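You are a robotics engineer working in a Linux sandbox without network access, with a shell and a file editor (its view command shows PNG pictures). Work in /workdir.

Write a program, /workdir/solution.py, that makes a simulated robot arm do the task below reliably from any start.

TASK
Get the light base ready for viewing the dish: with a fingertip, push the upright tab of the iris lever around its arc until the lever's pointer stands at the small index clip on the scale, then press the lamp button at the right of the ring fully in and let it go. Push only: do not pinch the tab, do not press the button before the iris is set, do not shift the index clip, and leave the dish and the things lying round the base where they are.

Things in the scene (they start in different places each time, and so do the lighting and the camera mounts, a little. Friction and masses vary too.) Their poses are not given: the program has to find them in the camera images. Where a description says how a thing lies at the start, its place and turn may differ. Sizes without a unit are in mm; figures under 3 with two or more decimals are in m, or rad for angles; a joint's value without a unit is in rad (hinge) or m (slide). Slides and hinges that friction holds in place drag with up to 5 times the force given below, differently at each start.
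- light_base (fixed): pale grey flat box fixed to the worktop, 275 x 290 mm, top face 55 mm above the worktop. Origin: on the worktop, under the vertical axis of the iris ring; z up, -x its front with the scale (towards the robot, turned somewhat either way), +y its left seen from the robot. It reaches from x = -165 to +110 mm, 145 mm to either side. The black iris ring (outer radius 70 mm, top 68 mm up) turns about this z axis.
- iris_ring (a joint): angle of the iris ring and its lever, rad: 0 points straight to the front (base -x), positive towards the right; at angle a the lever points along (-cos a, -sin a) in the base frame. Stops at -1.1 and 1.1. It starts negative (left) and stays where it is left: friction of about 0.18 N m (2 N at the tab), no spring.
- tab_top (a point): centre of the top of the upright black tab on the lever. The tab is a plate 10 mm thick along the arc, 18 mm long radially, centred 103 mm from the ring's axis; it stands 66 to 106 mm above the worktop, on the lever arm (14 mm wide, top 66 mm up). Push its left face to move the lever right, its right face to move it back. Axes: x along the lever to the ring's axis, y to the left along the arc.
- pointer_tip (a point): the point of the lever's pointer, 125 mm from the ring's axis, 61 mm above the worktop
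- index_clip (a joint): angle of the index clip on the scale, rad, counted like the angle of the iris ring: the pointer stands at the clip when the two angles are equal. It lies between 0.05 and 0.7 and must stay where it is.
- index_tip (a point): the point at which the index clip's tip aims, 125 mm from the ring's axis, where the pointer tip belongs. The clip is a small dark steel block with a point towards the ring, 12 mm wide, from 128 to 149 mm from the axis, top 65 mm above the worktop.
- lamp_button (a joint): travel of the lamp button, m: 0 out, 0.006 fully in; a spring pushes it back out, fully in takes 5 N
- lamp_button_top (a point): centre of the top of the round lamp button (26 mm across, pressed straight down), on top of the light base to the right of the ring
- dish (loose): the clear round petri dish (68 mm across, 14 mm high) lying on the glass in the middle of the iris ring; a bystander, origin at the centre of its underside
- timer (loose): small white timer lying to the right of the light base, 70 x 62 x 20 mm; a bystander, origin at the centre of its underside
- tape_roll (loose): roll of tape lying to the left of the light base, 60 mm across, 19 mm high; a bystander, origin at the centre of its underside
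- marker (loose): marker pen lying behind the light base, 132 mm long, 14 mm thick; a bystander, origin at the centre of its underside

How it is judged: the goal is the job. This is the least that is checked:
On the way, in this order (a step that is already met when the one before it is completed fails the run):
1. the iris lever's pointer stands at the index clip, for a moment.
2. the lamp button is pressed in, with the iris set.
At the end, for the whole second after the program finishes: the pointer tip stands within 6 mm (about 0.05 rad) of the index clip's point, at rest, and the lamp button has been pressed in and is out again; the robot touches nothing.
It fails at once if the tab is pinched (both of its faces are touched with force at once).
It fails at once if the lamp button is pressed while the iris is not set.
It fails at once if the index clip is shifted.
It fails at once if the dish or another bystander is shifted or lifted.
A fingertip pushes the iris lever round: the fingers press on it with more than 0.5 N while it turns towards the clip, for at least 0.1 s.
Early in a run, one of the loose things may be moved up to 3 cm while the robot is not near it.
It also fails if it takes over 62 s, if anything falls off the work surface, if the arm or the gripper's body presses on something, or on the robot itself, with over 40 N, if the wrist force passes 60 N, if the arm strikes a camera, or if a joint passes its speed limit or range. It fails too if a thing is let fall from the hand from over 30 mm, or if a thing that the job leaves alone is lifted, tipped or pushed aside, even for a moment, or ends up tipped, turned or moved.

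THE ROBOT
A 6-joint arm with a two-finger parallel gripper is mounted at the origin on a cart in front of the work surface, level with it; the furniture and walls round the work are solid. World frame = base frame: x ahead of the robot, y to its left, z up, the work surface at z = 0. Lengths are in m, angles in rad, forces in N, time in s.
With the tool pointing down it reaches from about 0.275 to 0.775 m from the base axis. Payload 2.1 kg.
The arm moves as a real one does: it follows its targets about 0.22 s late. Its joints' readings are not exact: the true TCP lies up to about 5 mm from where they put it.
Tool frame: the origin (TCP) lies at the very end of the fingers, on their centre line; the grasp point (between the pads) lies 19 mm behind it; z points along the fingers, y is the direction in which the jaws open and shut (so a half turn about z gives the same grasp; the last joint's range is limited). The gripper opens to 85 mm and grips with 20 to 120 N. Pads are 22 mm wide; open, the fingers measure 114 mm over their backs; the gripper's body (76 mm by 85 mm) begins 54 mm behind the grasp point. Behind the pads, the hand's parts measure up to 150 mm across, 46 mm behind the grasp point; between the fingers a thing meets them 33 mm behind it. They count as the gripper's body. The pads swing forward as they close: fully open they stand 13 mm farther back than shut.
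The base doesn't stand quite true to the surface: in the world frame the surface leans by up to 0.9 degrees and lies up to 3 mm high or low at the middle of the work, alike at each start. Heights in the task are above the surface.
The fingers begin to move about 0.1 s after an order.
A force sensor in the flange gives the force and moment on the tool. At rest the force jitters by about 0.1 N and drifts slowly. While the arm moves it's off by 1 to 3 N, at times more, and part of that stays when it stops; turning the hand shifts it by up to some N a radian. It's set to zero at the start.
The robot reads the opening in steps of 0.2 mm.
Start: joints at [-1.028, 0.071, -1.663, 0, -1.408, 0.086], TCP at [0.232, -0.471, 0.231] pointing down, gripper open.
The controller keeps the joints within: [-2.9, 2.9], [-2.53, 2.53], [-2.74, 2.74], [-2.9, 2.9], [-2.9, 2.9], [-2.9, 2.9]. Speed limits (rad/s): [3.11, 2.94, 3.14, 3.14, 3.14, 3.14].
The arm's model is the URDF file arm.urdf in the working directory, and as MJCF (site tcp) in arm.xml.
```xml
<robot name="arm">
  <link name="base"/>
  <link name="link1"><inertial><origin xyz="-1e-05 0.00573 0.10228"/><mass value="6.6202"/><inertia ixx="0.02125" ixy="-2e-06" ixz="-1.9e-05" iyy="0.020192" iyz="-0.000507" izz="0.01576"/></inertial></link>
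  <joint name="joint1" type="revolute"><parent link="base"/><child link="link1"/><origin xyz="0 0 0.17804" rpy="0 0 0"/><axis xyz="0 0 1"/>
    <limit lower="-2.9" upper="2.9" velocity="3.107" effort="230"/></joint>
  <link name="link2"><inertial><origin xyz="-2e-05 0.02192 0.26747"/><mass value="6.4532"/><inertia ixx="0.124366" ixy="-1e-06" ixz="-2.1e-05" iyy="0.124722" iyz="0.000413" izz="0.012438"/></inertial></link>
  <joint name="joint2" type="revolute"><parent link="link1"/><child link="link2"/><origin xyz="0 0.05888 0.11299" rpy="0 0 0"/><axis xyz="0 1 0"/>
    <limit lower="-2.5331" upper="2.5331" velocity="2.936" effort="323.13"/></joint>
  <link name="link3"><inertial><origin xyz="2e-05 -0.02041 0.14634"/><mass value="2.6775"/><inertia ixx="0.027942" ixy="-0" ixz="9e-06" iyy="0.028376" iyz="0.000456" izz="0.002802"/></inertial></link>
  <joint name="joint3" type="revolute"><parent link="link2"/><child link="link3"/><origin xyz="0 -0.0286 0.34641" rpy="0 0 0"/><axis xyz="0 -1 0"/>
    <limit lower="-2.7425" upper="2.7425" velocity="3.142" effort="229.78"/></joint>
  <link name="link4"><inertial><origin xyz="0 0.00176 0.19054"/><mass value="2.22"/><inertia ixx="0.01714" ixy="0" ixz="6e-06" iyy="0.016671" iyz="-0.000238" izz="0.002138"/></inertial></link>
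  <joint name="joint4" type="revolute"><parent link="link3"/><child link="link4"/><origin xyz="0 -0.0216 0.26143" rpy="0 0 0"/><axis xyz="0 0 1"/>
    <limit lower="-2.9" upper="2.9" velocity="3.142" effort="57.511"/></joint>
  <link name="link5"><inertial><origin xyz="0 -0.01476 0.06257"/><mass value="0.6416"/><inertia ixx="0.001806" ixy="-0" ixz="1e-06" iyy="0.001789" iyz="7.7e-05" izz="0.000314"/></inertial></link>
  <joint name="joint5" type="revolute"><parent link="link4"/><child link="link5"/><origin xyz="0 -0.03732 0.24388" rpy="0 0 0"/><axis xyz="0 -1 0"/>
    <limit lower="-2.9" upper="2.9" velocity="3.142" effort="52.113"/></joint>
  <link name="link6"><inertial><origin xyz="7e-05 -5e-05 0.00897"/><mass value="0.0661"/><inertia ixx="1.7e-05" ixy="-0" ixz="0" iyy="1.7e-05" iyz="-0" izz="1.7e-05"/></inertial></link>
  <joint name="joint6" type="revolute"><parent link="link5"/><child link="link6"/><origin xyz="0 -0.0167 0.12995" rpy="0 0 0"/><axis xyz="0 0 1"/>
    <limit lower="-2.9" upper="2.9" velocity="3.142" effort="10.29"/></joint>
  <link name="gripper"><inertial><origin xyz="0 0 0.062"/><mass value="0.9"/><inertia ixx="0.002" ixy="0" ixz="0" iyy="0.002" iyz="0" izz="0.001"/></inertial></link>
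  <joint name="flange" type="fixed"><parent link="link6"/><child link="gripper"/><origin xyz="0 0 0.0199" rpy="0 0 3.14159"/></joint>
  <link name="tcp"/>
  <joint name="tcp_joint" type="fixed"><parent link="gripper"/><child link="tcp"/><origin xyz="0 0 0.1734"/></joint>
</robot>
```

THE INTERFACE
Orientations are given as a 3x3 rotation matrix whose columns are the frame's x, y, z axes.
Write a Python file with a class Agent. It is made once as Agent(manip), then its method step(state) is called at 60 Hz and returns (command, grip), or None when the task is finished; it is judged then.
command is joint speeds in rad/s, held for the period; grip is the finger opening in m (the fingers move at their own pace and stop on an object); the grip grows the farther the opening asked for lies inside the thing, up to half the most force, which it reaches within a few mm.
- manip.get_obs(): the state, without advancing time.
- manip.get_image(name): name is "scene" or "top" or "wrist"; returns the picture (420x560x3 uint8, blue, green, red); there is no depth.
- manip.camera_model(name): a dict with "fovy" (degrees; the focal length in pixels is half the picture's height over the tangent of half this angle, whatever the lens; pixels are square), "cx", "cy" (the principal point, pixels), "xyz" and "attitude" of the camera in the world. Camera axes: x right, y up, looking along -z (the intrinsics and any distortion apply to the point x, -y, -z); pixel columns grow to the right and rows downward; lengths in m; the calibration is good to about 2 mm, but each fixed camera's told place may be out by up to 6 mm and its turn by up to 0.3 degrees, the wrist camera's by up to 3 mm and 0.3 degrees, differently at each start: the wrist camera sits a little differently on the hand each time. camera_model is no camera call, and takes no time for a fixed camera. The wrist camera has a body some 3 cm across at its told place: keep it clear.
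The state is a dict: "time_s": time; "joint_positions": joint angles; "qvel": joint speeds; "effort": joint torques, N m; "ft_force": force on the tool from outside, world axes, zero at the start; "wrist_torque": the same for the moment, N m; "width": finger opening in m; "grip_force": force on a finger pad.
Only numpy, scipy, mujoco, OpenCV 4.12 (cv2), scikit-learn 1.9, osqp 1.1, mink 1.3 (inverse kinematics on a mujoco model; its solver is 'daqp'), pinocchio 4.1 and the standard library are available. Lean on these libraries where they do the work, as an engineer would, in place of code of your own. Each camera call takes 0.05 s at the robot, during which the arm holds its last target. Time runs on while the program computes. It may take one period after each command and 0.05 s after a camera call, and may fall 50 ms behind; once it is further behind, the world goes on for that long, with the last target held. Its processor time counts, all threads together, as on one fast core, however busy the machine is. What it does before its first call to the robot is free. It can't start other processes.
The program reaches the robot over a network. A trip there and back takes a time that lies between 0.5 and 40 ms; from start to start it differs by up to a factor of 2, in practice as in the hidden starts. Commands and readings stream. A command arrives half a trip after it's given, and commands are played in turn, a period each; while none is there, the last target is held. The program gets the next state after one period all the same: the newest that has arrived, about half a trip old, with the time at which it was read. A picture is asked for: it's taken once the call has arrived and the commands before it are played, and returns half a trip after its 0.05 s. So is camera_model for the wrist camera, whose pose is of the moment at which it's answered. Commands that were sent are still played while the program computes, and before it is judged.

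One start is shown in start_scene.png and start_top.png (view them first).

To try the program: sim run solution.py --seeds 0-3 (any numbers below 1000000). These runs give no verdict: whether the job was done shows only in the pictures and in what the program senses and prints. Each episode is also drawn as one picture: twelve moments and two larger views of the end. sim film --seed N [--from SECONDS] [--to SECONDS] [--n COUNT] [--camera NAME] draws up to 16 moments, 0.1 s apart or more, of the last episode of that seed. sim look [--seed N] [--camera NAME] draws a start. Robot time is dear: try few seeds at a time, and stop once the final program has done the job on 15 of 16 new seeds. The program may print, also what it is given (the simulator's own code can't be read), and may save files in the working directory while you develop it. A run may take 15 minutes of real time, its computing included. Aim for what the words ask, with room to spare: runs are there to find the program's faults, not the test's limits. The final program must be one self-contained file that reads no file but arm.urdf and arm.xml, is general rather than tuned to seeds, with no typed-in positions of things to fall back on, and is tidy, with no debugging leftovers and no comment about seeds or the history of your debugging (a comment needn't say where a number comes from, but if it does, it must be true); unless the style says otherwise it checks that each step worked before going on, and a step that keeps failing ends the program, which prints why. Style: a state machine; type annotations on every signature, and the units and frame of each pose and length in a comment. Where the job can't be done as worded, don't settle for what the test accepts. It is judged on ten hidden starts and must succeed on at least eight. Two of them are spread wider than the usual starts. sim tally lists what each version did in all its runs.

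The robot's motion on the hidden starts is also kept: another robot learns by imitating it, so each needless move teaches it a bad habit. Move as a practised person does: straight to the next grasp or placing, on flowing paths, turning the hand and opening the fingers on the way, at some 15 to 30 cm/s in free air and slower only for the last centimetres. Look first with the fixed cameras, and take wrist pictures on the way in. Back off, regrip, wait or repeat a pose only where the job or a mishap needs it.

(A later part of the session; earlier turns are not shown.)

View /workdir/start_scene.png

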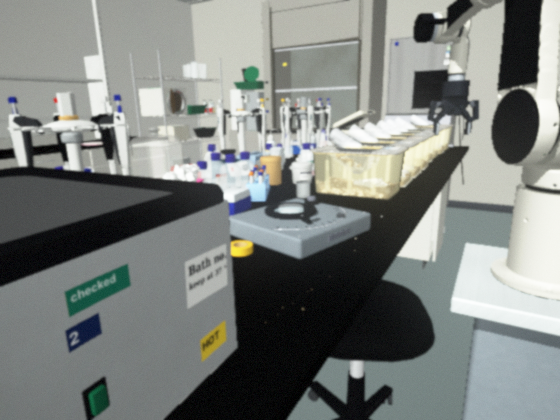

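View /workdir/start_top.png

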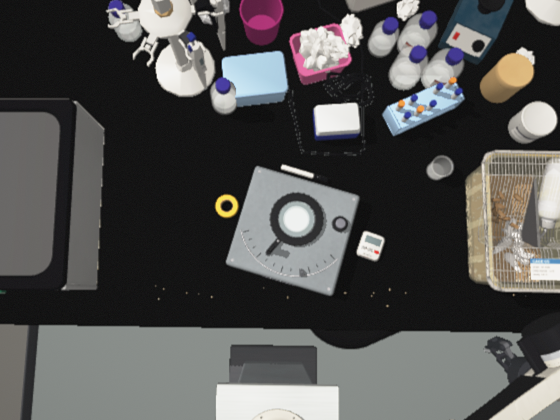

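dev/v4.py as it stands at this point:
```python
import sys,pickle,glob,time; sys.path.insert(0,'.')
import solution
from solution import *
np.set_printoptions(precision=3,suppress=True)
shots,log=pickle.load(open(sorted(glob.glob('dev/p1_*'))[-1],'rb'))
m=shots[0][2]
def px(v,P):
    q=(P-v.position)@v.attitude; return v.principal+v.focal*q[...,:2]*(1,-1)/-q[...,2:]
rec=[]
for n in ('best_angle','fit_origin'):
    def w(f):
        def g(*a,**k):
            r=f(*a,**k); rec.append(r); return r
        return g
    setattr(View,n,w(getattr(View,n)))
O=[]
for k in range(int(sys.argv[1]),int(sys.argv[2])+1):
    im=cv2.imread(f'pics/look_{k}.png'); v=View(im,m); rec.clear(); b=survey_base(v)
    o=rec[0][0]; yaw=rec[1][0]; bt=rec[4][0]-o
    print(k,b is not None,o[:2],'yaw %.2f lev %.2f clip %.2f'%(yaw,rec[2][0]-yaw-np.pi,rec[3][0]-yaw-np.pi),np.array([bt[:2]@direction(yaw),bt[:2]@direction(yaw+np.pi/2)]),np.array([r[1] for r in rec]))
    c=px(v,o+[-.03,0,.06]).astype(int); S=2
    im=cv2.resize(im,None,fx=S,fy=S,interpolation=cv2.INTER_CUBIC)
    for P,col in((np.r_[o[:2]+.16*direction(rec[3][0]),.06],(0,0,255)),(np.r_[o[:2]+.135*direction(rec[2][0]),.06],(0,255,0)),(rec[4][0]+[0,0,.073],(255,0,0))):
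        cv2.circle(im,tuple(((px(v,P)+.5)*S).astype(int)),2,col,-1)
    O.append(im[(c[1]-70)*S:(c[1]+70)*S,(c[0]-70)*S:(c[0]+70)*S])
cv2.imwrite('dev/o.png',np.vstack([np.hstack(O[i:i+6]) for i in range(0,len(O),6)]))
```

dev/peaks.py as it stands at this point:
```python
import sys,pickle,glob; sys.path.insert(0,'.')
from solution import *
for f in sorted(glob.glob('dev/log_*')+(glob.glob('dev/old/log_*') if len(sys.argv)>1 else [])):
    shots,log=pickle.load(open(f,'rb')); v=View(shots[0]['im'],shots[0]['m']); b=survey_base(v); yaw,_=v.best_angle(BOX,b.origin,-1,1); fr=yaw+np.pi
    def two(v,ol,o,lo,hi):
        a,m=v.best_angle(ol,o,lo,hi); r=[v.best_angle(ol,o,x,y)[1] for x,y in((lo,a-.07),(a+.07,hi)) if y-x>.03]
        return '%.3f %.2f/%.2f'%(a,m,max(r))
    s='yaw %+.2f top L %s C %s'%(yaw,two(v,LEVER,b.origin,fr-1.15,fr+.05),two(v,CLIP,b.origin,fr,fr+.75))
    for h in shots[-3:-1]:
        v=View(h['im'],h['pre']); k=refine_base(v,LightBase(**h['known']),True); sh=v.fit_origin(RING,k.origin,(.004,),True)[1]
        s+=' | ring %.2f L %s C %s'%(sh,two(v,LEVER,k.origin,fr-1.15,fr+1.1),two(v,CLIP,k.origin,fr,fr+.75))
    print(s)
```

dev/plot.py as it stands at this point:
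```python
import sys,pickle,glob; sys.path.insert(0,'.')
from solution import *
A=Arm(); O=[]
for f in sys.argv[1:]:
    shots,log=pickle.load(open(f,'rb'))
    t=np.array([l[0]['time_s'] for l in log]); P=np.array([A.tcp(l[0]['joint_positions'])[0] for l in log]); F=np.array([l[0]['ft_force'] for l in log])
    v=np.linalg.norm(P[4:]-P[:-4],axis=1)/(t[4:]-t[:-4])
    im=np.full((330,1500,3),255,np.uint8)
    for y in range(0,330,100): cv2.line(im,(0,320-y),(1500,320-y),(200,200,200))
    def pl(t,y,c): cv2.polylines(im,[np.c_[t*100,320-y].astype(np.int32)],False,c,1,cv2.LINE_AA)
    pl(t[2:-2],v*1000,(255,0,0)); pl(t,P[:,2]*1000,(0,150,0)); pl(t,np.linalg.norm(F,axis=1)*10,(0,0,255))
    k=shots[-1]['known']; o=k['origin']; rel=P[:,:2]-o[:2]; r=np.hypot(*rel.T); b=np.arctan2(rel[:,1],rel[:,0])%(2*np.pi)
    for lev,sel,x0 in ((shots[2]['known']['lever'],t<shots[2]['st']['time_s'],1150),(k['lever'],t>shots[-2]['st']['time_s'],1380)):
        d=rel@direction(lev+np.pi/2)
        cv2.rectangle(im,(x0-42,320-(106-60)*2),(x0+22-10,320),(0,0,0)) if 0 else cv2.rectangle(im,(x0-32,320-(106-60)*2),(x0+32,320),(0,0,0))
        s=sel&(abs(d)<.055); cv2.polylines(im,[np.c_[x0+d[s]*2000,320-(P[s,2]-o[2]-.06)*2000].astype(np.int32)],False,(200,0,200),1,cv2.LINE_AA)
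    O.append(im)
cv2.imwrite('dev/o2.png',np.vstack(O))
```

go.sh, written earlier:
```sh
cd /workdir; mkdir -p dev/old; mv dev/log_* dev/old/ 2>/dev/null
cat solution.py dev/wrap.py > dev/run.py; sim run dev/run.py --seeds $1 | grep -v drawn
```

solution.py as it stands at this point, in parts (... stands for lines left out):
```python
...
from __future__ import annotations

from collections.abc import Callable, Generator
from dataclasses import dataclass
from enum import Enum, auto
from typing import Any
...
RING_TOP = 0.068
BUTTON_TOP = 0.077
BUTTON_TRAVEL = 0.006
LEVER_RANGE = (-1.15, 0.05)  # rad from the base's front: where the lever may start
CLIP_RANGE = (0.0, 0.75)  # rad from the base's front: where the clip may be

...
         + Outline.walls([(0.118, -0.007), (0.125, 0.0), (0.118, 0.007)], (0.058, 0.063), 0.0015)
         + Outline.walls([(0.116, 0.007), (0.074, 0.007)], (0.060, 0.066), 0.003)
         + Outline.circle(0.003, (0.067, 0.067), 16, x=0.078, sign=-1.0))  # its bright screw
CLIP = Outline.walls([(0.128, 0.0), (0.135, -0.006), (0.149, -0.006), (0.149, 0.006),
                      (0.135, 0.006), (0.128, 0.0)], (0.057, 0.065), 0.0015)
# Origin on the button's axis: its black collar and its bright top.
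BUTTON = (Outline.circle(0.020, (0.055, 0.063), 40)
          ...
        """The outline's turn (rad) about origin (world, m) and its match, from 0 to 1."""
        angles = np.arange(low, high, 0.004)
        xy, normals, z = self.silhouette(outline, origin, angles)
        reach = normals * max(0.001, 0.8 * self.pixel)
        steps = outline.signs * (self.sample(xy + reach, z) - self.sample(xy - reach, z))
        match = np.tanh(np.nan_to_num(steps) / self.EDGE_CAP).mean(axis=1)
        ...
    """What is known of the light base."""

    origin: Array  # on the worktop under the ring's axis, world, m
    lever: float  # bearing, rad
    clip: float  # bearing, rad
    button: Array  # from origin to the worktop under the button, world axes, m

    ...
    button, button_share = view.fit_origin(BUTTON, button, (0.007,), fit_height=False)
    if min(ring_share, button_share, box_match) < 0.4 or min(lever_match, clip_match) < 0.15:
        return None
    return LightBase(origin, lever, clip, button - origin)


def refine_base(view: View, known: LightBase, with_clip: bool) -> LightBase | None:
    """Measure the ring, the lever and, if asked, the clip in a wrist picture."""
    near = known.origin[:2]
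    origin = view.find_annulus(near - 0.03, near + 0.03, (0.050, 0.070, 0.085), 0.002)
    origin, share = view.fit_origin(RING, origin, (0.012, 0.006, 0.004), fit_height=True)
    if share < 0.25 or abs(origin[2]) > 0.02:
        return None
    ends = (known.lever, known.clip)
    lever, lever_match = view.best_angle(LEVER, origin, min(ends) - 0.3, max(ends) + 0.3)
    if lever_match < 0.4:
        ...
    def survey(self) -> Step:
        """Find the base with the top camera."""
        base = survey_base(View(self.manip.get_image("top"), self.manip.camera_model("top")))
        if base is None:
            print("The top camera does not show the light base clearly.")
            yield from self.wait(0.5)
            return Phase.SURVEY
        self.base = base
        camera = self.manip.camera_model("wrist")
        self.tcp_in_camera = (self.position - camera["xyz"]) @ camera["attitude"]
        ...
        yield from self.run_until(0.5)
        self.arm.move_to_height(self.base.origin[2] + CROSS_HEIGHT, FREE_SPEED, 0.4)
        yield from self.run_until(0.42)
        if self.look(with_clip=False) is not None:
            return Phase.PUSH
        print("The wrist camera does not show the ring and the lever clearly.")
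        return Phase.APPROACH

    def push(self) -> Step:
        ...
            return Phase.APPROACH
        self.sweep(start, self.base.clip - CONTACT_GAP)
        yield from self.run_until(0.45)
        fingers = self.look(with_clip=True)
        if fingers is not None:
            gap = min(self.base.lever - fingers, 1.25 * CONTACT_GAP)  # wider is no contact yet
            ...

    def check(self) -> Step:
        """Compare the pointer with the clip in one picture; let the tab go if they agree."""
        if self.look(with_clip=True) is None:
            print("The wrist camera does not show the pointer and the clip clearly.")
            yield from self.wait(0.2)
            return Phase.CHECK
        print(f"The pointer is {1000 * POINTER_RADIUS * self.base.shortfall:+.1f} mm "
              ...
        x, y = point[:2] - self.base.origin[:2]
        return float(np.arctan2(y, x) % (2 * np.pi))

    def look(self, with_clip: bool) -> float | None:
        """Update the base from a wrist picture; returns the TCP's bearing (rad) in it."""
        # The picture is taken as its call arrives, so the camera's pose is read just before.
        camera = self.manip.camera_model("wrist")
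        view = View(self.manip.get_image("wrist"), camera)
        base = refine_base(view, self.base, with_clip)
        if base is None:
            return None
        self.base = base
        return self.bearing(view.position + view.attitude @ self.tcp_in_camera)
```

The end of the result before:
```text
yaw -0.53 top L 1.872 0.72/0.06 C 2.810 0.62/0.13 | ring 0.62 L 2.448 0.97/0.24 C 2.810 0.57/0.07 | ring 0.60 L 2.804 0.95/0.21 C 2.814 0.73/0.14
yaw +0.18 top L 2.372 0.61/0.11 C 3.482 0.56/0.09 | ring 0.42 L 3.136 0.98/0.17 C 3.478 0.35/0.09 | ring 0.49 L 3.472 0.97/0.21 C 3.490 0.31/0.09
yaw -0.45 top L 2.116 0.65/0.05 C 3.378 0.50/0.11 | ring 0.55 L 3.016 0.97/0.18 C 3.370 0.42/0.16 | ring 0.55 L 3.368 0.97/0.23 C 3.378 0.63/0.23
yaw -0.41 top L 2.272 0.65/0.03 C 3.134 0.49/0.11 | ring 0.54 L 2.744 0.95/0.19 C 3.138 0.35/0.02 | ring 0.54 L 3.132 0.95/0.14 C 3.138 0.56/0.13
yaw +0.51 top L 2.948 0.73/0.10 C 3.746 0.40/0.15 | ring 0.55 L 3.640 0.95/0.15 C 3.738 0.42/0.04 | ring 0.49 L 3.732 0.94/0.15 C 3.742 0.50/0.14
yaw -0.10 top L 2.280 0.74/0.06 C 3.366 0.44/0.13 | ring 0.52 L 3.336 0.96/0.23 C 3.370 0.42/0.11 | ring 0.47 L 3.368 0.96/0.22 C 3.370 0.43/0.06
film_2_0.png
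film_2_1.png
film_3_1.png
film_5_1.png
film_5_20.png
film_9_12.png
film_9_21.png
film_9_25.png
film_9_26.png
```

```bash
cd /workdir; cat > dev/cal2.py <<'E'
import sys,pickle,glob; sys.path.insert(0,'.')
from solution import *
np.set_printoptions(precision=2,suppress=True,linewidth=200)
V=[]
for f in glob.glob('dev/log_*')+glob.glob('dev/old/log_*'):
    shots,log=pickle.load(open(f,'rb'))
    for h in shots[-3:-1]:
        v=View(h['im'],h['pre']); V.append((v,refine_base(v,LightBase(**h['known']),True)))
def sc(p):
    t,s,e,w,b=np.array(p)/1e3
    C=Outline.walls([(t,0),(s,-w),(e,-w),(e,w),(s,w),(t,0)],(b,.065),.0015)
    r=[v.best_angle(C,k.origin,k.clip-.06,k.clip+.06) for v,k in V]
    return np.mean([x[1] for x in r]),min(x[1] for x in r),np.mean([x[0]-k.clip for x,(v,k) in zip(r,V)])*125
p=[128,135,149,6,57]; print(sc(p))
for it in range(2):
  for i,vals in ((4,range(55,65)),(0,range(126,132)),(1,range(132,139)),(2,range(147,152)),(3,(5.5,6,6.5))):
    r=[]
    for x in vals: q=list(p); q[i]=x; r.append(sc(q)[0])
    p[i]=list(vals)[int(np.argmax(r))]; print(p,np.array(r),np.array(sc(p)))
E
python dev/cal2.py
```

View /workdir/pics/film_9_12.png

```text
(np.float64(0.4734119962997953), 0.3111633794337621, np.float64(0.0))
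[128, 135, 149, 6, 60] [0.45 0.46 0.47 0.48 0.49 0.49 0.49 0.48 0.47 0.46] [0.49 0.33 0.33]
[129, 135, 149, 6, 60] [0.45 0.47 0.49 0.51 0.51 0.48] [0.51 0.34 0.38]
[129, 135, 149, 6, 60] [0.46 0.48 0.5  0.51 0.51 0.48 0.44] [0.51 0.34 0.38]
[129, 135, 150, 6, 60] [0.45 0.45 0.51 0.6  0.55] [0.6  0.45 0.38]
[129, 135, 150, 6, 60] [0.54 0.6  0.59] [0.6  0.45 0.38]
[129, 135, 150, 6, 60] [0.55 0.57 0.58 0.59 0.59 0.6  0.59 0.58 0.57 0.55] [0.6  0.45 0.38]
[130, 135, 150, 6, 60] [0.53 0.55 0.57 0.6  0.6  0.57] [0.6  0.42 0.38]
[130, 135, 150, 6, 60] [0.56 0.58 0.59 0.6  0.58 0.55 0.5 ] [0.6  0.42 0.38]
[130, 135, 150, 6, 60] [0.44 0.44 0.51 0.6  0.55] [0.6  0.42 0.38]
[130, 135, 150, 6, 60] [0.54 0.6  0.59] [0.6  0.42 0.38]
```

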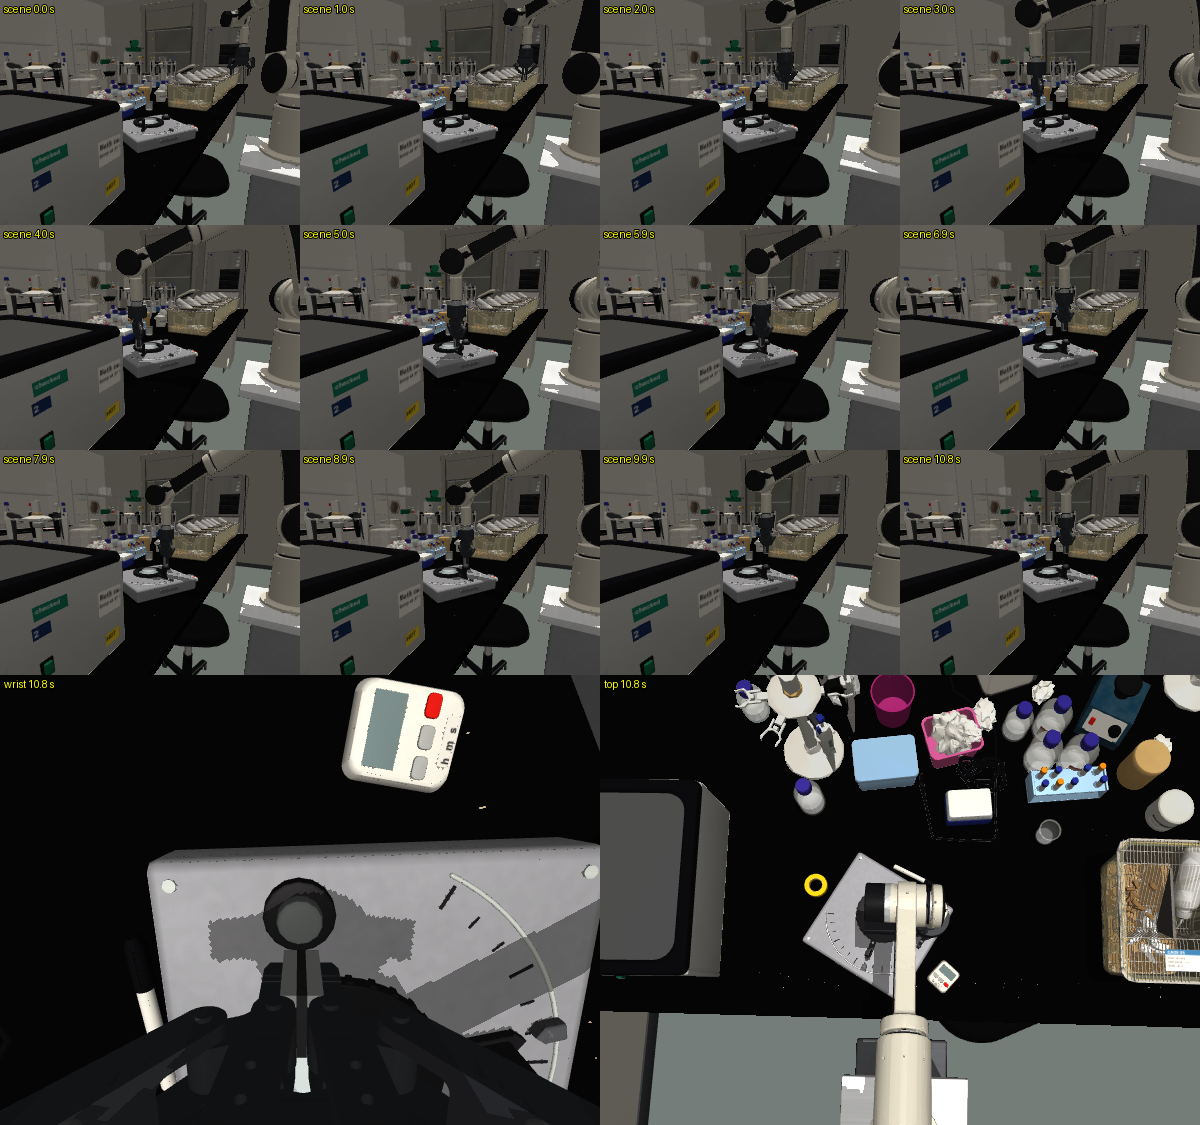

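```bash
cd /workdir; python - <<'E'
s=open('solution.py').read()
def rep(a,b):
    global s
    assert s.count(a)==1,a
    s=s.replace(a,b)
rep('''[(0.128, 0.0), (0.135, -0.006), (0.149, -0.006), (0.149, 0.006),
                      (0.135, 0.006), (0.128, 0.0)], (0.057, 0.065)''','''[(0.129, 0.0), (0.135, -0.006), (0.1497, -0.006), (0.1497, 0.006),
                      (0.135, 0.006), (0.129, 0.0)], (0.059, 0.065)''')
rep("max(0.001, 0.8","max(0.0012, 0.8")
rep("LEVER_RANGE = (-1.15, 0.05)  # rad from the base's front: where the lever may start","LEVER_RANGE = (-1.15, 1.15)  # rad from the base's front: where the lever may be")
rep("    lever: float  # bearing, rad\n","    front: float  # bearing, rad\n    lever: float  # bearing, rad\n")
rep("LightBase(origin, lever, clip, button - origin)","LightBase(origin, front, lever, clip, button - origin)")
rep('''known: LightBase, with_clip: bool) -> LightBase | None:
    """Measure the ring, the lever and, if asked, the clip in a wrist picture."""''','''known: LightBase) -> LightBase | None:
    """Measure the ring, the lever and the clip in a wrist picture.

    The clip does not move, so it keeps its last measured bearing when it is out of sight.
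    """''')
a=s.index("    ends = (known.lever"); b=s.index("\n\n# ------",a)
s=s[:a]+'''    lever, lever_match = view.best_angle(LEVER, origin, *np.add(known.front, LEVER_RANGE))
    if lever_match < 0.5:
        return None
    clip, clip_match = view.best_angle(CLIP, origin, *np.add(known.front, CLIP_RANGE))
    return replace(known, origin=origin, lever=lever,
                   clip=clip if clip_match > 0.35 else known.clip)
'''+s[b:]
rep("import dataclass","import dataclass, replace")
s=s.replace("look(with_clip=False)","look()").replace("look(with_clip=True)","look()")
rep("def look(self, with_clip: bool)","def look(self)"); rep("self.base, with_clip)","self.base)")
rep("does not show the pointer and the clip clearly","does not show the ring and the lever clearly")
rep('''            print("The wrist camera does not show the ring and the lever clearly.")
            yield from self.wait(0.2)''','''            yield from self.wait(0.2)''')
rep('''        if self.look() is not None:
            return Phase.PUSH
        print("The wrist camera does not show the ring and the lever clearly.")
        return Phase.APPROACH''','''        return Phase.APPROACH if self.look() is None else Phase.PUSH''')
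rep('''        if base is None:
            return None
        self.base = base
        return self.bearing''','''        if base is None:
            print("The wrist camera does not show the ring and the lever clearly.")
            return None
        self.base = base
        return self.bearing''')
rep("returns the TCP's bearing (rad) in it.","returns the TCP's bearing (rad), or None.")
open('solution.py','w').write(s)
E
sed -i "s/LightBase(\*\*h\['known'\]),True)/LightBase(**h['known']))/" dev/peaks.py
OMP_NUM_THREADS=1 python dev/v4.py 5 28 | awk '{print $1,$2,$(NF-13),$(NF-12),$(NF-11),$(NF-10),$(NF-9)}' | grep -c True
bash dev/go.sh 100-107; python dev/peaks.py; python dev/an.py - dev/log_* >/dev/null; python dev/plot.py dev/log_*
```

```text
24
seed 100: ran (9.96 s)
  peaks (forces smoothed over 0.04 s; joint_speed as a share of its limit): {'wrist_N': 20.23, 'joint_speed': 0.4}
  printed:
    The pointer is -0.8 mm short of the clip.
    The press ended with 17.8 N, +1.1 mm above the button's expected end stop.
    Done: the iris is set and the lamp button has been pressed.
    dev/log_17992142701854.pkl [ 0.619  0.019 -0.002]
seed 101: ran (10.37 s)
  peaks (forces smoothed over 0.04 s; joint_speed as a share of its limit): {'wrist_N': 17.55, 'joint_speed': 0.43}
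  printed:
    The pointer is +2.7 mm short of the clip.
    The press ended with 16.3 N, +1.7 mm above the button's expected end stop.
    Done: the iris is set and the lamp button has been pressed.
    dev/log_17992142669020.pkl [ 0.616 -0.057 -0.002]
seed 102: ran (10.21 s)
  peaks (forces smoothed over 0.04 s; joint_speed as a share of its limit): {'wrist_N': 19.66, 'joint_speed': 0.36}
  printed:
    The pointer is -0.3 mm short of the clip.
    The press ended with 18.0 N, +4.7 mm above the button's expected end stop.
    Done: the iris is set and the lamp button has been pressed.
    dev/log_17992142666261.pkl [ 0.688  0.127 -0.003]
seed 103: ran (9.46 s)
  peaks (forces smoothed over 0.04 s; joint_speed as a share of its limit): {'wrist_N': 20.64, 'joint_speed': 0.38}
  printed:
    The pointer is +1.7 mm short of the clip.
    The press ended with 17.1 N, +2.4 mm above the button's expected end stop.
    Done: the iris is set and the lamp button has been pressed.
    dev/log_17992142669177.pkl [ 0.582  0.019 -0.002]
seed 104: ran (10.52 s)
  peaks (forces smoothed over 0.04 s; joint_speed as a share of its limit): {'wrist_N': 23.55, 'joint_speed': 0.41}
  printed:
    The pointer is +0.7 mm short of the clip.
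    The press ended with 21.4 N, +0.7 mm above the button's expected end stop.
    Done: the iris is set and the lamp button has been pressed.
    dev/log_17992142774014.pkl [ 0.551  0.013 -0.002]
seed 105: ran (10.47 s)
  peaks (forces smoothed over 0.04 s; joint_speed as a share of its limit): {'wrist_N': 19.93, 'joint_speed': 0.37}
  printed:
    The pointer is +0.7 mm short of the clip.
    The press ended with 16.7 N, +0.3 mm above the button's expected end stop.
    Done: the iris is set and the lamp button has been pressed.
    dev/log_17992142791374.pkl [ 0.635  0.057 -0.   ]
seed 106: ran (9.14 s)
  peaks (forces smoothed over 0.04 s; joint_speed as a share of its limit): {'wrist_N': 17.33, 'joint_speed': 0.41}
  printed:
    The pointer is +2.2 mm short of the clip.
    The press ended with 15.2 N, +0.9 mm above the button's expected end stop.
    Done: the iris is set and the lamp button has been pressed.
    dev/log_17992142777526.pkl [ 0.619 -0.151 -0.002]
seed 107: ran (9.51 s)
  peaks (forces smoothed over 0.04 s; joint_speed as a share of its limit): {'wrist_N': 20.49, 'joint_speed': 0.47}
  printed:
    The pointer is +1.7 mm short of the clip.
    The press ended with 18.1 N, +2.2 mm above the button's expected end stop.
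    Done: the iris is set and the lamp button has been pressed.
    dev/log_17992142801166.pkl [ 0.584 -0.107 -0.004]
8 run
yaw -0.01 top L 2.592 0.62/0.20 C 3.482 0.59/0.07 | ring 0.43 L 3.132 0.97/0.18 C 3.478 0.67/0.05 | ring 0.51 L 3.484 0.98/0.25 C 3.482 0.74/0.27
yaw +0.06 top L 2.424 0.71/0.05 C 3.842 0.66/0.09 | ring 0.50 L 3.452 0.99/0.20 C 3.842 0.72/0.07 | ring 0.50 L 3.828 0.98/0.19 C 3.850 0.87/0.25
yaw +0.16 top L 2.876 0.71/0.06 C 3.430 0.60/0.11 | ring 0.50 L 3.036 0.97/0.16 C 3.422 0.56/0.07 | ring 0.50 L 3.412 0.97/0.19 C 3.426 0.73/0.10
yaw -0.48 top L 2.300 0.64/0.10 C 3.102 0.53/0.11 | ring 0.46 L 2.684 0.96/0.17 C 3.106 0.55/0.17 | ring 0.45 L 3.112 0.95/0.21 C 3.106 0.69/0.14
yaw -0.42 top L 1.996 0.69/0.05 C 3.258 0.47/0.14 | ring 0.53 L 2.872 0.93/0.19 C 3.250 0.62/0.10 | ring 0.52 L 3.252 0.94/0.21 C 3.258 0.72/0.18
yaw -0.02 top L 2.744 0.70/0.08 C 3.254 0.62/0.11 | ring 0.50 L 2.892 0.94/0.16 C 3.254 0.65/0.11 | ring 0.51 L 3.244 0.93/0.17 C 3.262 0.74/0.05
yaw -0.31 top L 2.120 0.74/0.09 C 3.018 0.53/0.18 | ring 0.55 L 2.644 0.98/0.19 C 3.026 0.66/0.16 | ring 0.52 L 3.020 0.98/0.25 C 3.026 0.78/0.20
yaw -0.28 top L 2.204 0.75/0.10 C 2.954 0.65/0.07 | ring 0.49 L 2.576 0.99/0.17 C 2.954 0.72/0.06 | ring 0.45 L 2.948 0.98/0.24 C 2.962 0.85/0.10
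```

View /workdir/dev/o2.png

```bash
cd /workdir; cat > dev/ends.py <<'E'
import pickle,glob,cv2,numpy as np
A=[];B=[]
for f in sorted(glob.glob('dev/log_*')):
    shots,log=pickle.load(open(f,'rb'))
    A.append(cv2.resize(shots[-2]['im'][160:310,200:420],None,fx=2,fy=2,interpolation=cv2.INTER_CUBIC)); B.append(shots[-1]['im'][120:420,120:560])
O=A+B
cv2.imwrite('dev/o.png',np.vstack([np.hstack(O[i:i+4]) for i in range(0,len(O),4)]))
E
python dev/ends.py; sed -n '/^# -* state machine/,$p' solution.py
```

View /workdir/dev/o.png

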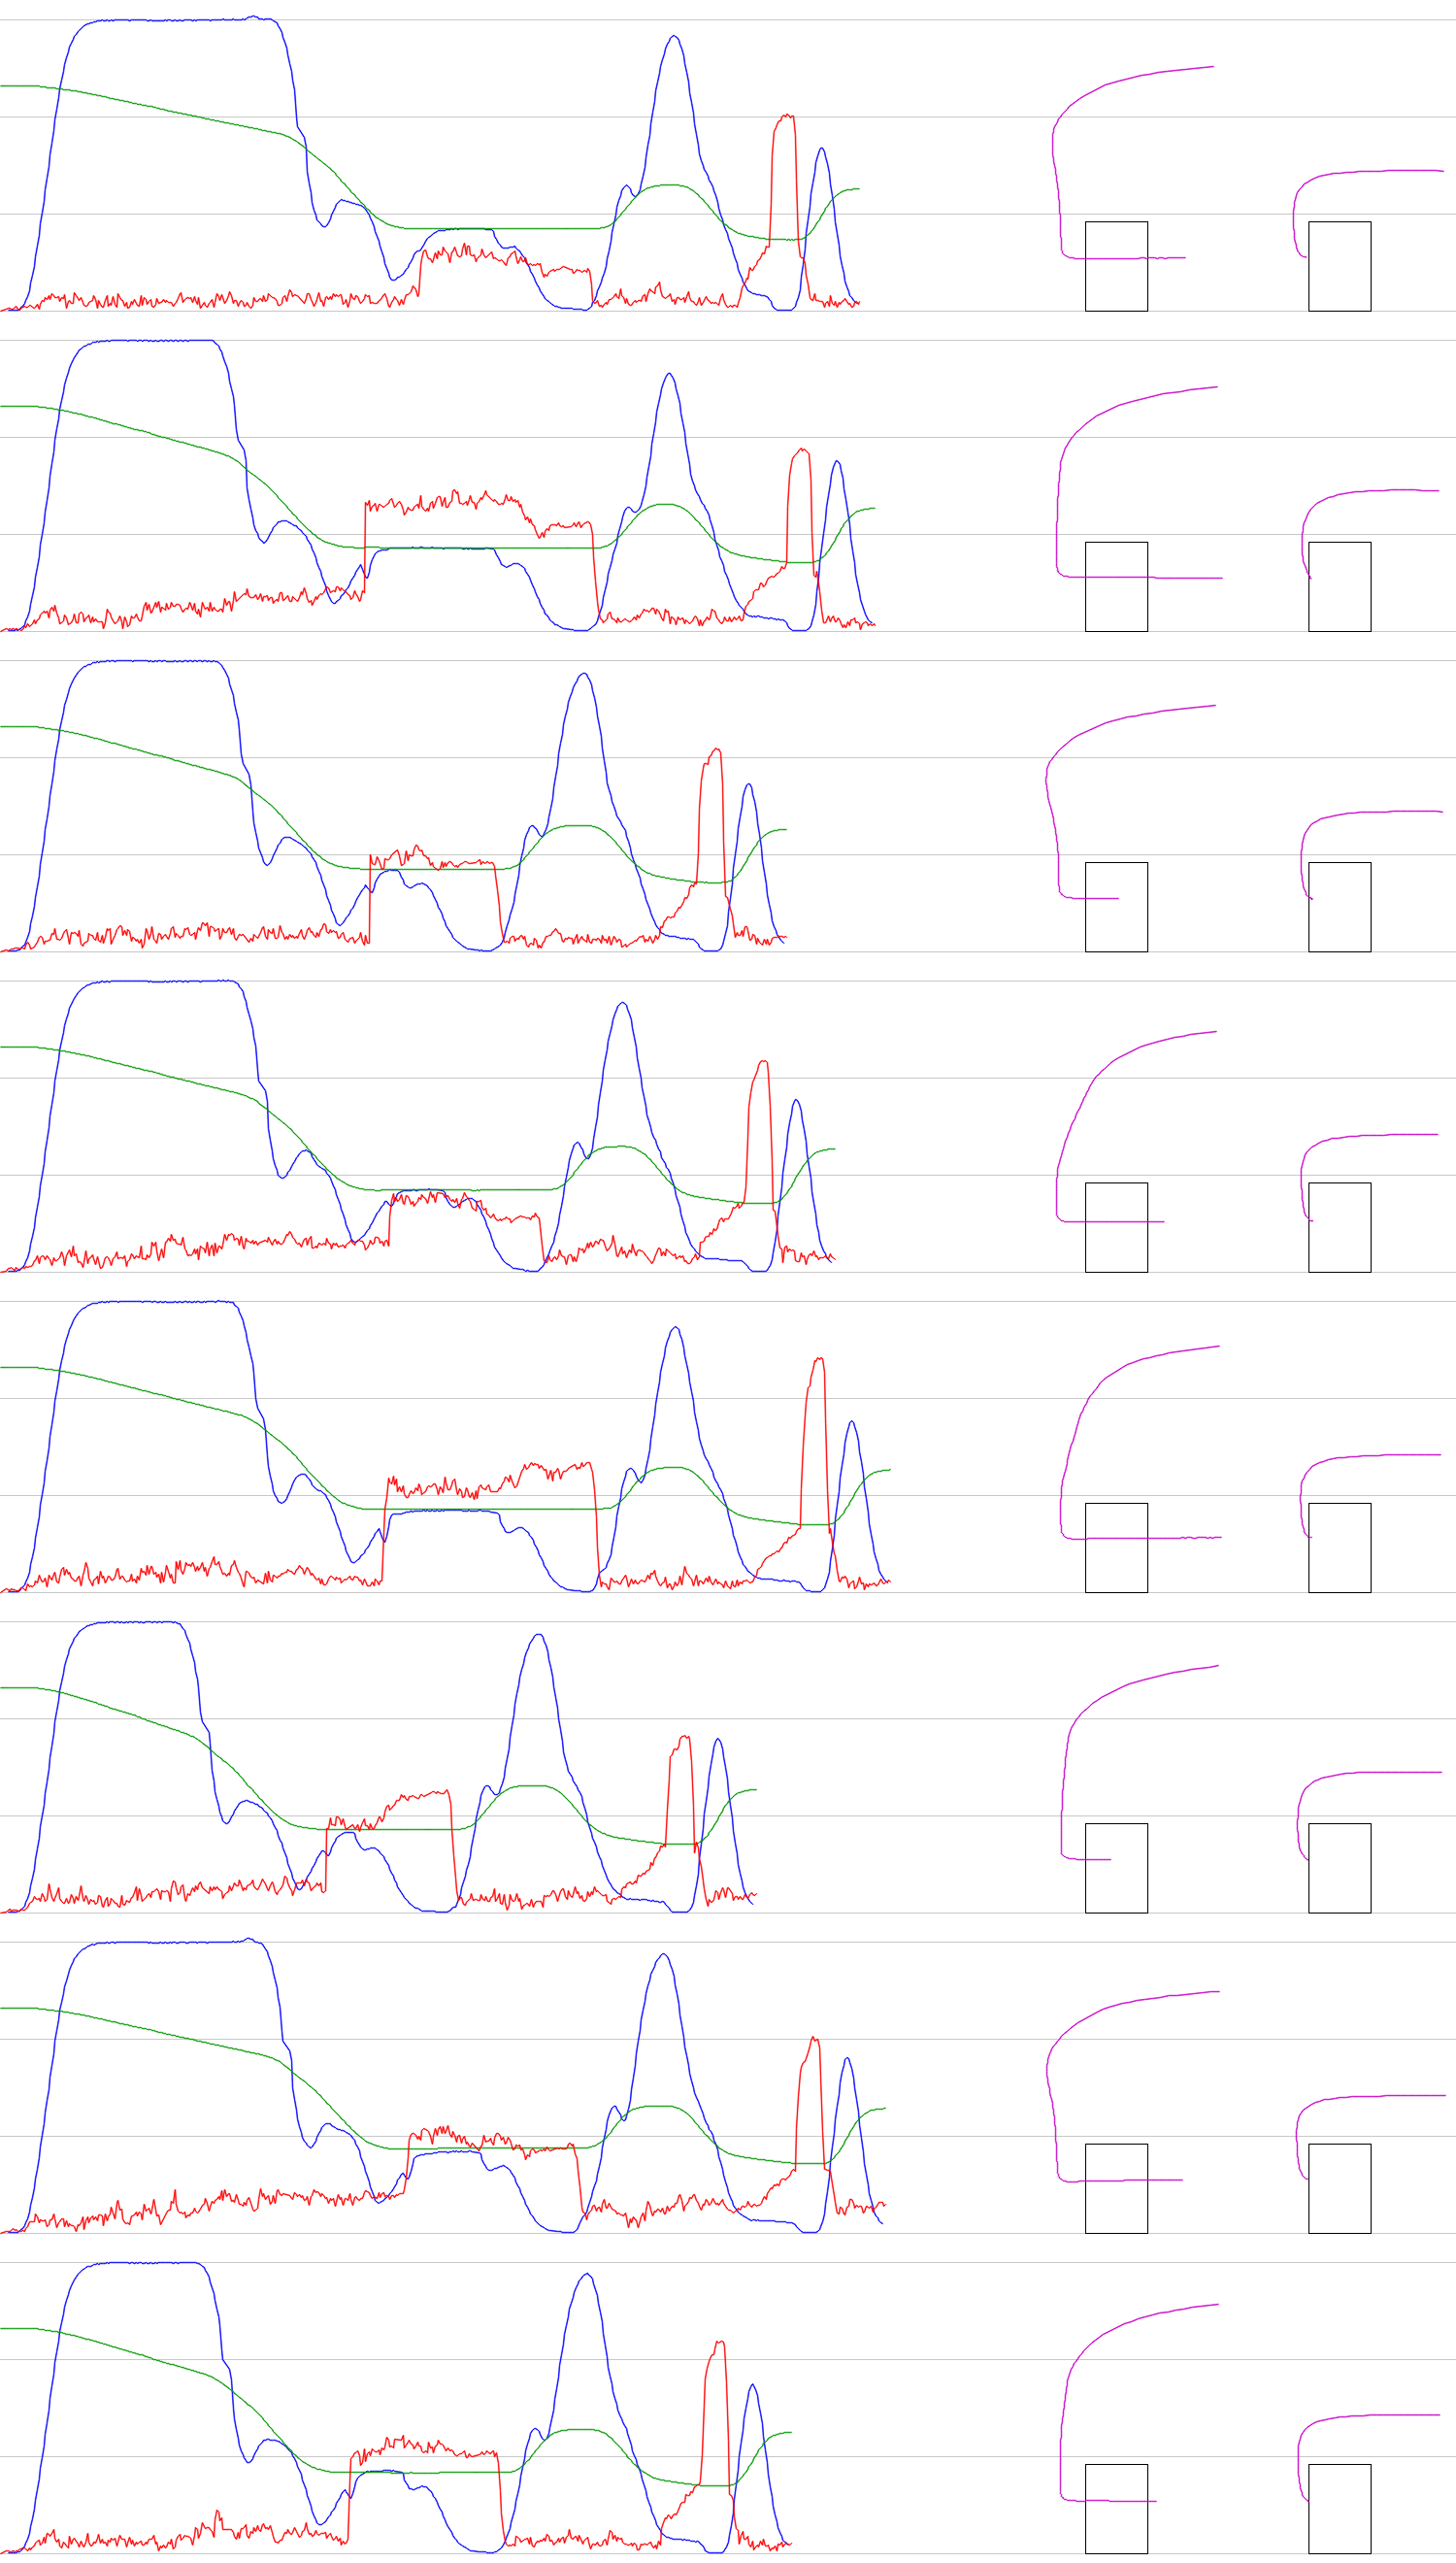

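```text
# --------------------------------------------------------------------- state machine


class Phase(Enum):
    SURVEY = auto()
    APPROACH = auto()
    PUSH = auto()
    CHECK = auto()
    NUDGE = auto()
    PUSH_BACK = auto()
    PRESS = auto()
    DONE = auto()


Motion = Generator[Array, None, None]  # yields joint speeds (rad/s), one set for each period
Step = Generator[Array, None, Phase]  # the same, and returns the phase that follows


class Agent:
    """SURVEY -> APPROACH -> PUSH -> CHECK -> PRESS -> DONE.

    If CHECK finds the pointer short of the clip it leads to NUDGE, and if past it to
    PUSH_BACK and a new APPROACH.
    """

    def __init__(self, manip: Any) -> None:
        self.manip = manip
        self.arm = Arm()
        self.state: dict[str, Any] = {}
        self.base: LightBase
        self.tcp_in_camera = np.zeros(3)  # wrist camera's frame, m
        self.program = self.run()

    def step(self, state: dict[str, Any]) -> tuple[Array, float] | None:
        self.state = state
        speeds = next(self.program, None)
        return None if speeds is None else (speeds, GRIP_SHUT)

    def run(self) -> Motion:
        steps: dict[Phase, Callable[[], Step]] = {
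            Phase.SURVEY: self.survey, Phase.APPROACH: self.approach, Phase.PUSH: self.push,
            Phase.CHECK: self.check, Phase.NUDGE: self.nudge, Phase.PUSH_BACK: self.push_back,
            Phase.PRESS: self.press}
        tries = dict.fromkeys(Phase, 0)
        self.arm.start_at(self.state["joint_positions"])
        phase = Phase.SURVEY
        try:
            while phase is not Phase.DONE:
                tries[phase] += 1
                if tries[phase] > MAX_TRIES:
                    raise StepFailed(f"still not done after {MAX_TRIES} tries")
                if self.state["time_s"] > TIME_LIMIT:
                    raise StepFailed("out of time")
                phase = yield from steps[phase]()
            print("Done: the iris is set and the lamp button has been pressed.")
        except StepFailed as failure:
            print(f"Giving up in {phase.name}: {failure}.")
            yield from self.escape()

    # Steps.

    def survey(self) -> Step:
        """Find the base with the top camera."""
        base = survey_base(View(self.manip.get_image("top"), self.manip.camera_model("top")))
        if base is None:
            print("The top camera does not show the light base clearly.")
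            yield from self.wait(0.5)
            return Phase.SURVEY
        self.base = base
        camera = self.manip.camera_model("wrist")
        self.tcp_in_camera = (self.position - camera["xyz"]) @ camera["attitude"]
        return Phase.APPROACH

    def approach(self) -> Step:
        """Go to above the tab's left side, and refine the base from the wrist on the way."""
        above = pose_on_arc(self.base, self.base.lever - STANDOFF_GAP, APPROACH_HEIGHT)
        self.arm.move_to(above, FREE_SPEED, 0.5)
        yield from self.run_until(0.5)
        self.arm.move_to_height(self.base.origin[2] + CROSS_HEIGHT, FREE_SPEED, 0.4)
        yield from self.run_until(0.42)
        return Phase.APPROACH if self.look() is None else Phase.PUSH

    def push(self) -> Step:
        """Come down left of the tab and push it to the clip, correcting the aim on the way."""
        start = self.base.lever - STANDOFF_GAP
        if not (yield from self.come_down(start)):
            return Phase.APPROACH
        self.sweep(start, self.base.clip - CONTACT_GAP)
        yield from self.run_until(0.45)
        fingers = self.look()
        if fingers is not None:
            gap = min(self.base.lever - fingers, 1.25 * CONTACT_GAP)  # wider is no contact yet
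            goal = pose_on_arc(self.base, self.base.clip - gap + GIVE, PUSH_HEIGHT)
            goal[2] = self.arm.goal[2]  # no sliding up or down the tab
            self.arm.move_to(goal, PUSH_SPEED, 0.22)
        yield from self.settle()
        return Phase.CHECK

    def check(self) -> Step:
        """Compare the pointer with the clip in one picture; let the tab go if they agree."""
        if self.look() is None:
            yield from self.wait(0.2)
            return Phase.CHECK
        print(f"The pointer is {1000 * POINTER_RADIUS * self.base.shortfall:+.1f} mm "
              "short of the clip.")
        if abs(self.base.shortfall) <= IRIS_TOLERANCE:
            yield from self.leave_tab(-RELEASE_GAP)
            return Phase.PRESS
        return Phase.NUDGE if self.base.shortfall > 0 else Phase.PUSH_BACK

    def nudge(self) -> Step:
        """Push on by what is missing."""
        start = self.bearing(self.arm.goal)
        self.sweep(start, start + self.base.shortfall)
        yield from self.settle()
        return Phase.CHECK

    def push_back(self) -> Step:
        """Cross to the tab's right face and push the lever back to short of the clip."""
        yield from self.leave_tab(-RELEASE_GAP)
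        start = self.base.lever + STANDOFF_GAP
        self.arm.move_to(pose_on_arc(self.base, start, CROSS_HEIGHT), FREE_SPEED, 0.3)
        yield from self.run_until(0.1)
        if (yield from self.come_down(start)):
            self.base.lever = self.base.clip - 4 * IRIS_TOLERANCE
            self.sweep(start, self.base.lever + CONTACT_GAP)
            yield from self.settle()
            yield from self.leave_tab(RELEASE_GAP)
        return Phase.APPROACH

    def press(self) -> Step:
        """Go over to the button, press it down to its end stop and let it go."""
        x, y, ground = self.base.origin + self.base.button
        self.arm.move_to(np.array([x, y, *self.arm.goal[2:]]), FREE_SPEED, 0.4)
        yield from self.run_until(0.4)
        self.arm.move_to_height(ground + PRESS_HEIGHT, FREE_SPEED, 0.35)
        yield from self.run_until(0.3)
        bottom = ground + BUTTON_TOP - BUTTON_TRAVEL
        self.arm.move_to_height(bottom - PRESS_MARGIN - 0.004, PRESS_SPEED, 0.2)
        unloaded = self.force[2]
        while self.force[2] - unloaded < PRESSED_FORCE and self.arm.strokes:
            yield self.arm.advance()
        self.arm.halt()
        self.arm.move_to_height(ground + CROSS_HEIGHT, FREE_SPEED, 0.3)
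        yield from self.wait(0.1)  # the arm lags, so it is still on the end stop after this
        force, miss = self.force[2] - unloaded, self.position[2] - bottom
        yield from self.settle()
        print(f"The press ended with {force:.1f} N, {1000 * miss:+.1f} mm above "
              "the button's expected end stop.")
        pressed = force >= PRESSED_FORCE and abs(miss) < PRESS_MARGIN
        return Phase.DONE if pressed else Phase.PRESS

    # Movements that the steps share.

    def come_down(self, bearing: float) -> Generator[Array, None, bool]:
        """Start down to pushing height at a bearing (rad); rise again if something is met."""
        self.arm.move_to(pose_on_arc(self.base, bearing, self.arm.goal[2] - self.base.origin[2]),
                         FREE_SPEED, 0.22)
        self.arm.move_to_height(self.base.origin[2] + PUSH_HEIGHT, FREE_SPEED, 0.42)
        unloaded = self.force[2]
        while self.arm.time_left > 0.2:
            if self.force[2] - unloaded > LANDING_FORCE:
                print("The fingers met something on the way down.")
                yield from self.escape()
                return False
            yield self.arm.advance()
        return True

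    def sweep(self, start: float, end: float) -> None:
        """Add a movement along the tab's arc between two bearings (rad)."""
        base = self.base
        first, last = (pose_on_arc(base, bearing, PUSH_HEIGHT)[3] for bearing in (start, end))

        def path(s: float) -> Array:
            position = pose_on_arc(base, start + s * (end - start), PUSH_HEIGHT)[:3]
            return np.append(position, first + s * (last - first))

        length = TAB_RADIUS * abs(end - start)
        self.arm.follow(path, length, PUSH_SPEED, 0.45 if length > 0.02 else 0.18)

    def leave_tab(self, turn: float) -> Motion:
        """Draw back from the tab by a change of bearing (rad) and start to rise past it."""
        start = self.bearing(self.arm.goal)
        self.sweep(start, start + turn)
        yield from self.run_until(0.25)
        self.arm.move_to_height(self.base.origin[2] + CROSS_HEIGHT, FREE_SPEED, 0.28)
        yield from self.run_until(0.28)

    def escape(self) -> Motion:
        """Stop and rise clear of the base."""
        self.arm.halt()
        self.arm.move_to_height(max(self.arm.goal[2], APPROACH_HEIGHT), FREE_SPEED, 0.3)
        while self.arm.strokes:
            yield self.arm.advance()
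        yield from self.wait(SETTLE_TIME)

    def run_until(self, time_left: float) -> Motion:
        """Play the strokes until only time_left (s) of them remains."""
        while self.arm.time_left > time_left:
            if np.linalg.norm(self.force) > JAM_FORCE:
                raise StepFailed("the fingers are blocked")
            yield self.arm.advance()

    def settle(self) -> Motion:
        yield from self.run_until(0.0)
        yield from self.wait(SETTLE_TIME)

    def wait(self, duration: float) -> Motion:
        for _ in range(round(duration / PERIOD)):
            yield self.arm.advance()

    # Sensing.

    @property
    def position(self) -> Array:
        """The TCP's position in the world by the joint readings, m."""
        return self.arm.tcp(self.state["joint_positions"])[0]

    @property
    def force(self) -> Array:
        """Force on the tool, world axes, N."""
        return np.asarray(self.state["ft_force"])

    def bearing(self, point: Array) -> float:
        """Bearing (rad, 0 to 2 pi) of a world point (m)."""
        x, y = point[:2] - self.base.origin[:2]
        return float(np.arctan2(y, x) % (2 * np.pi))

    def look(self) -> float | None:
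        """Update the base from a wrist picture; returns the TCP's bearing (rad), or None."""
        # The picture is taken as its call arrives, so the camera's pose is read just before.
        camera = self.manip.camera_model("wrist")
        view = View(self.manip.get_image("wrist"), camera)
        base = refine_base(view, self.base)
        if base is None:
            print("The wrist camera does not show the ring and the lever clearly.")
            return None
        self.base = base
        return self.bearing(view.position + view.attitude @ self.tcp_in_camera)
```

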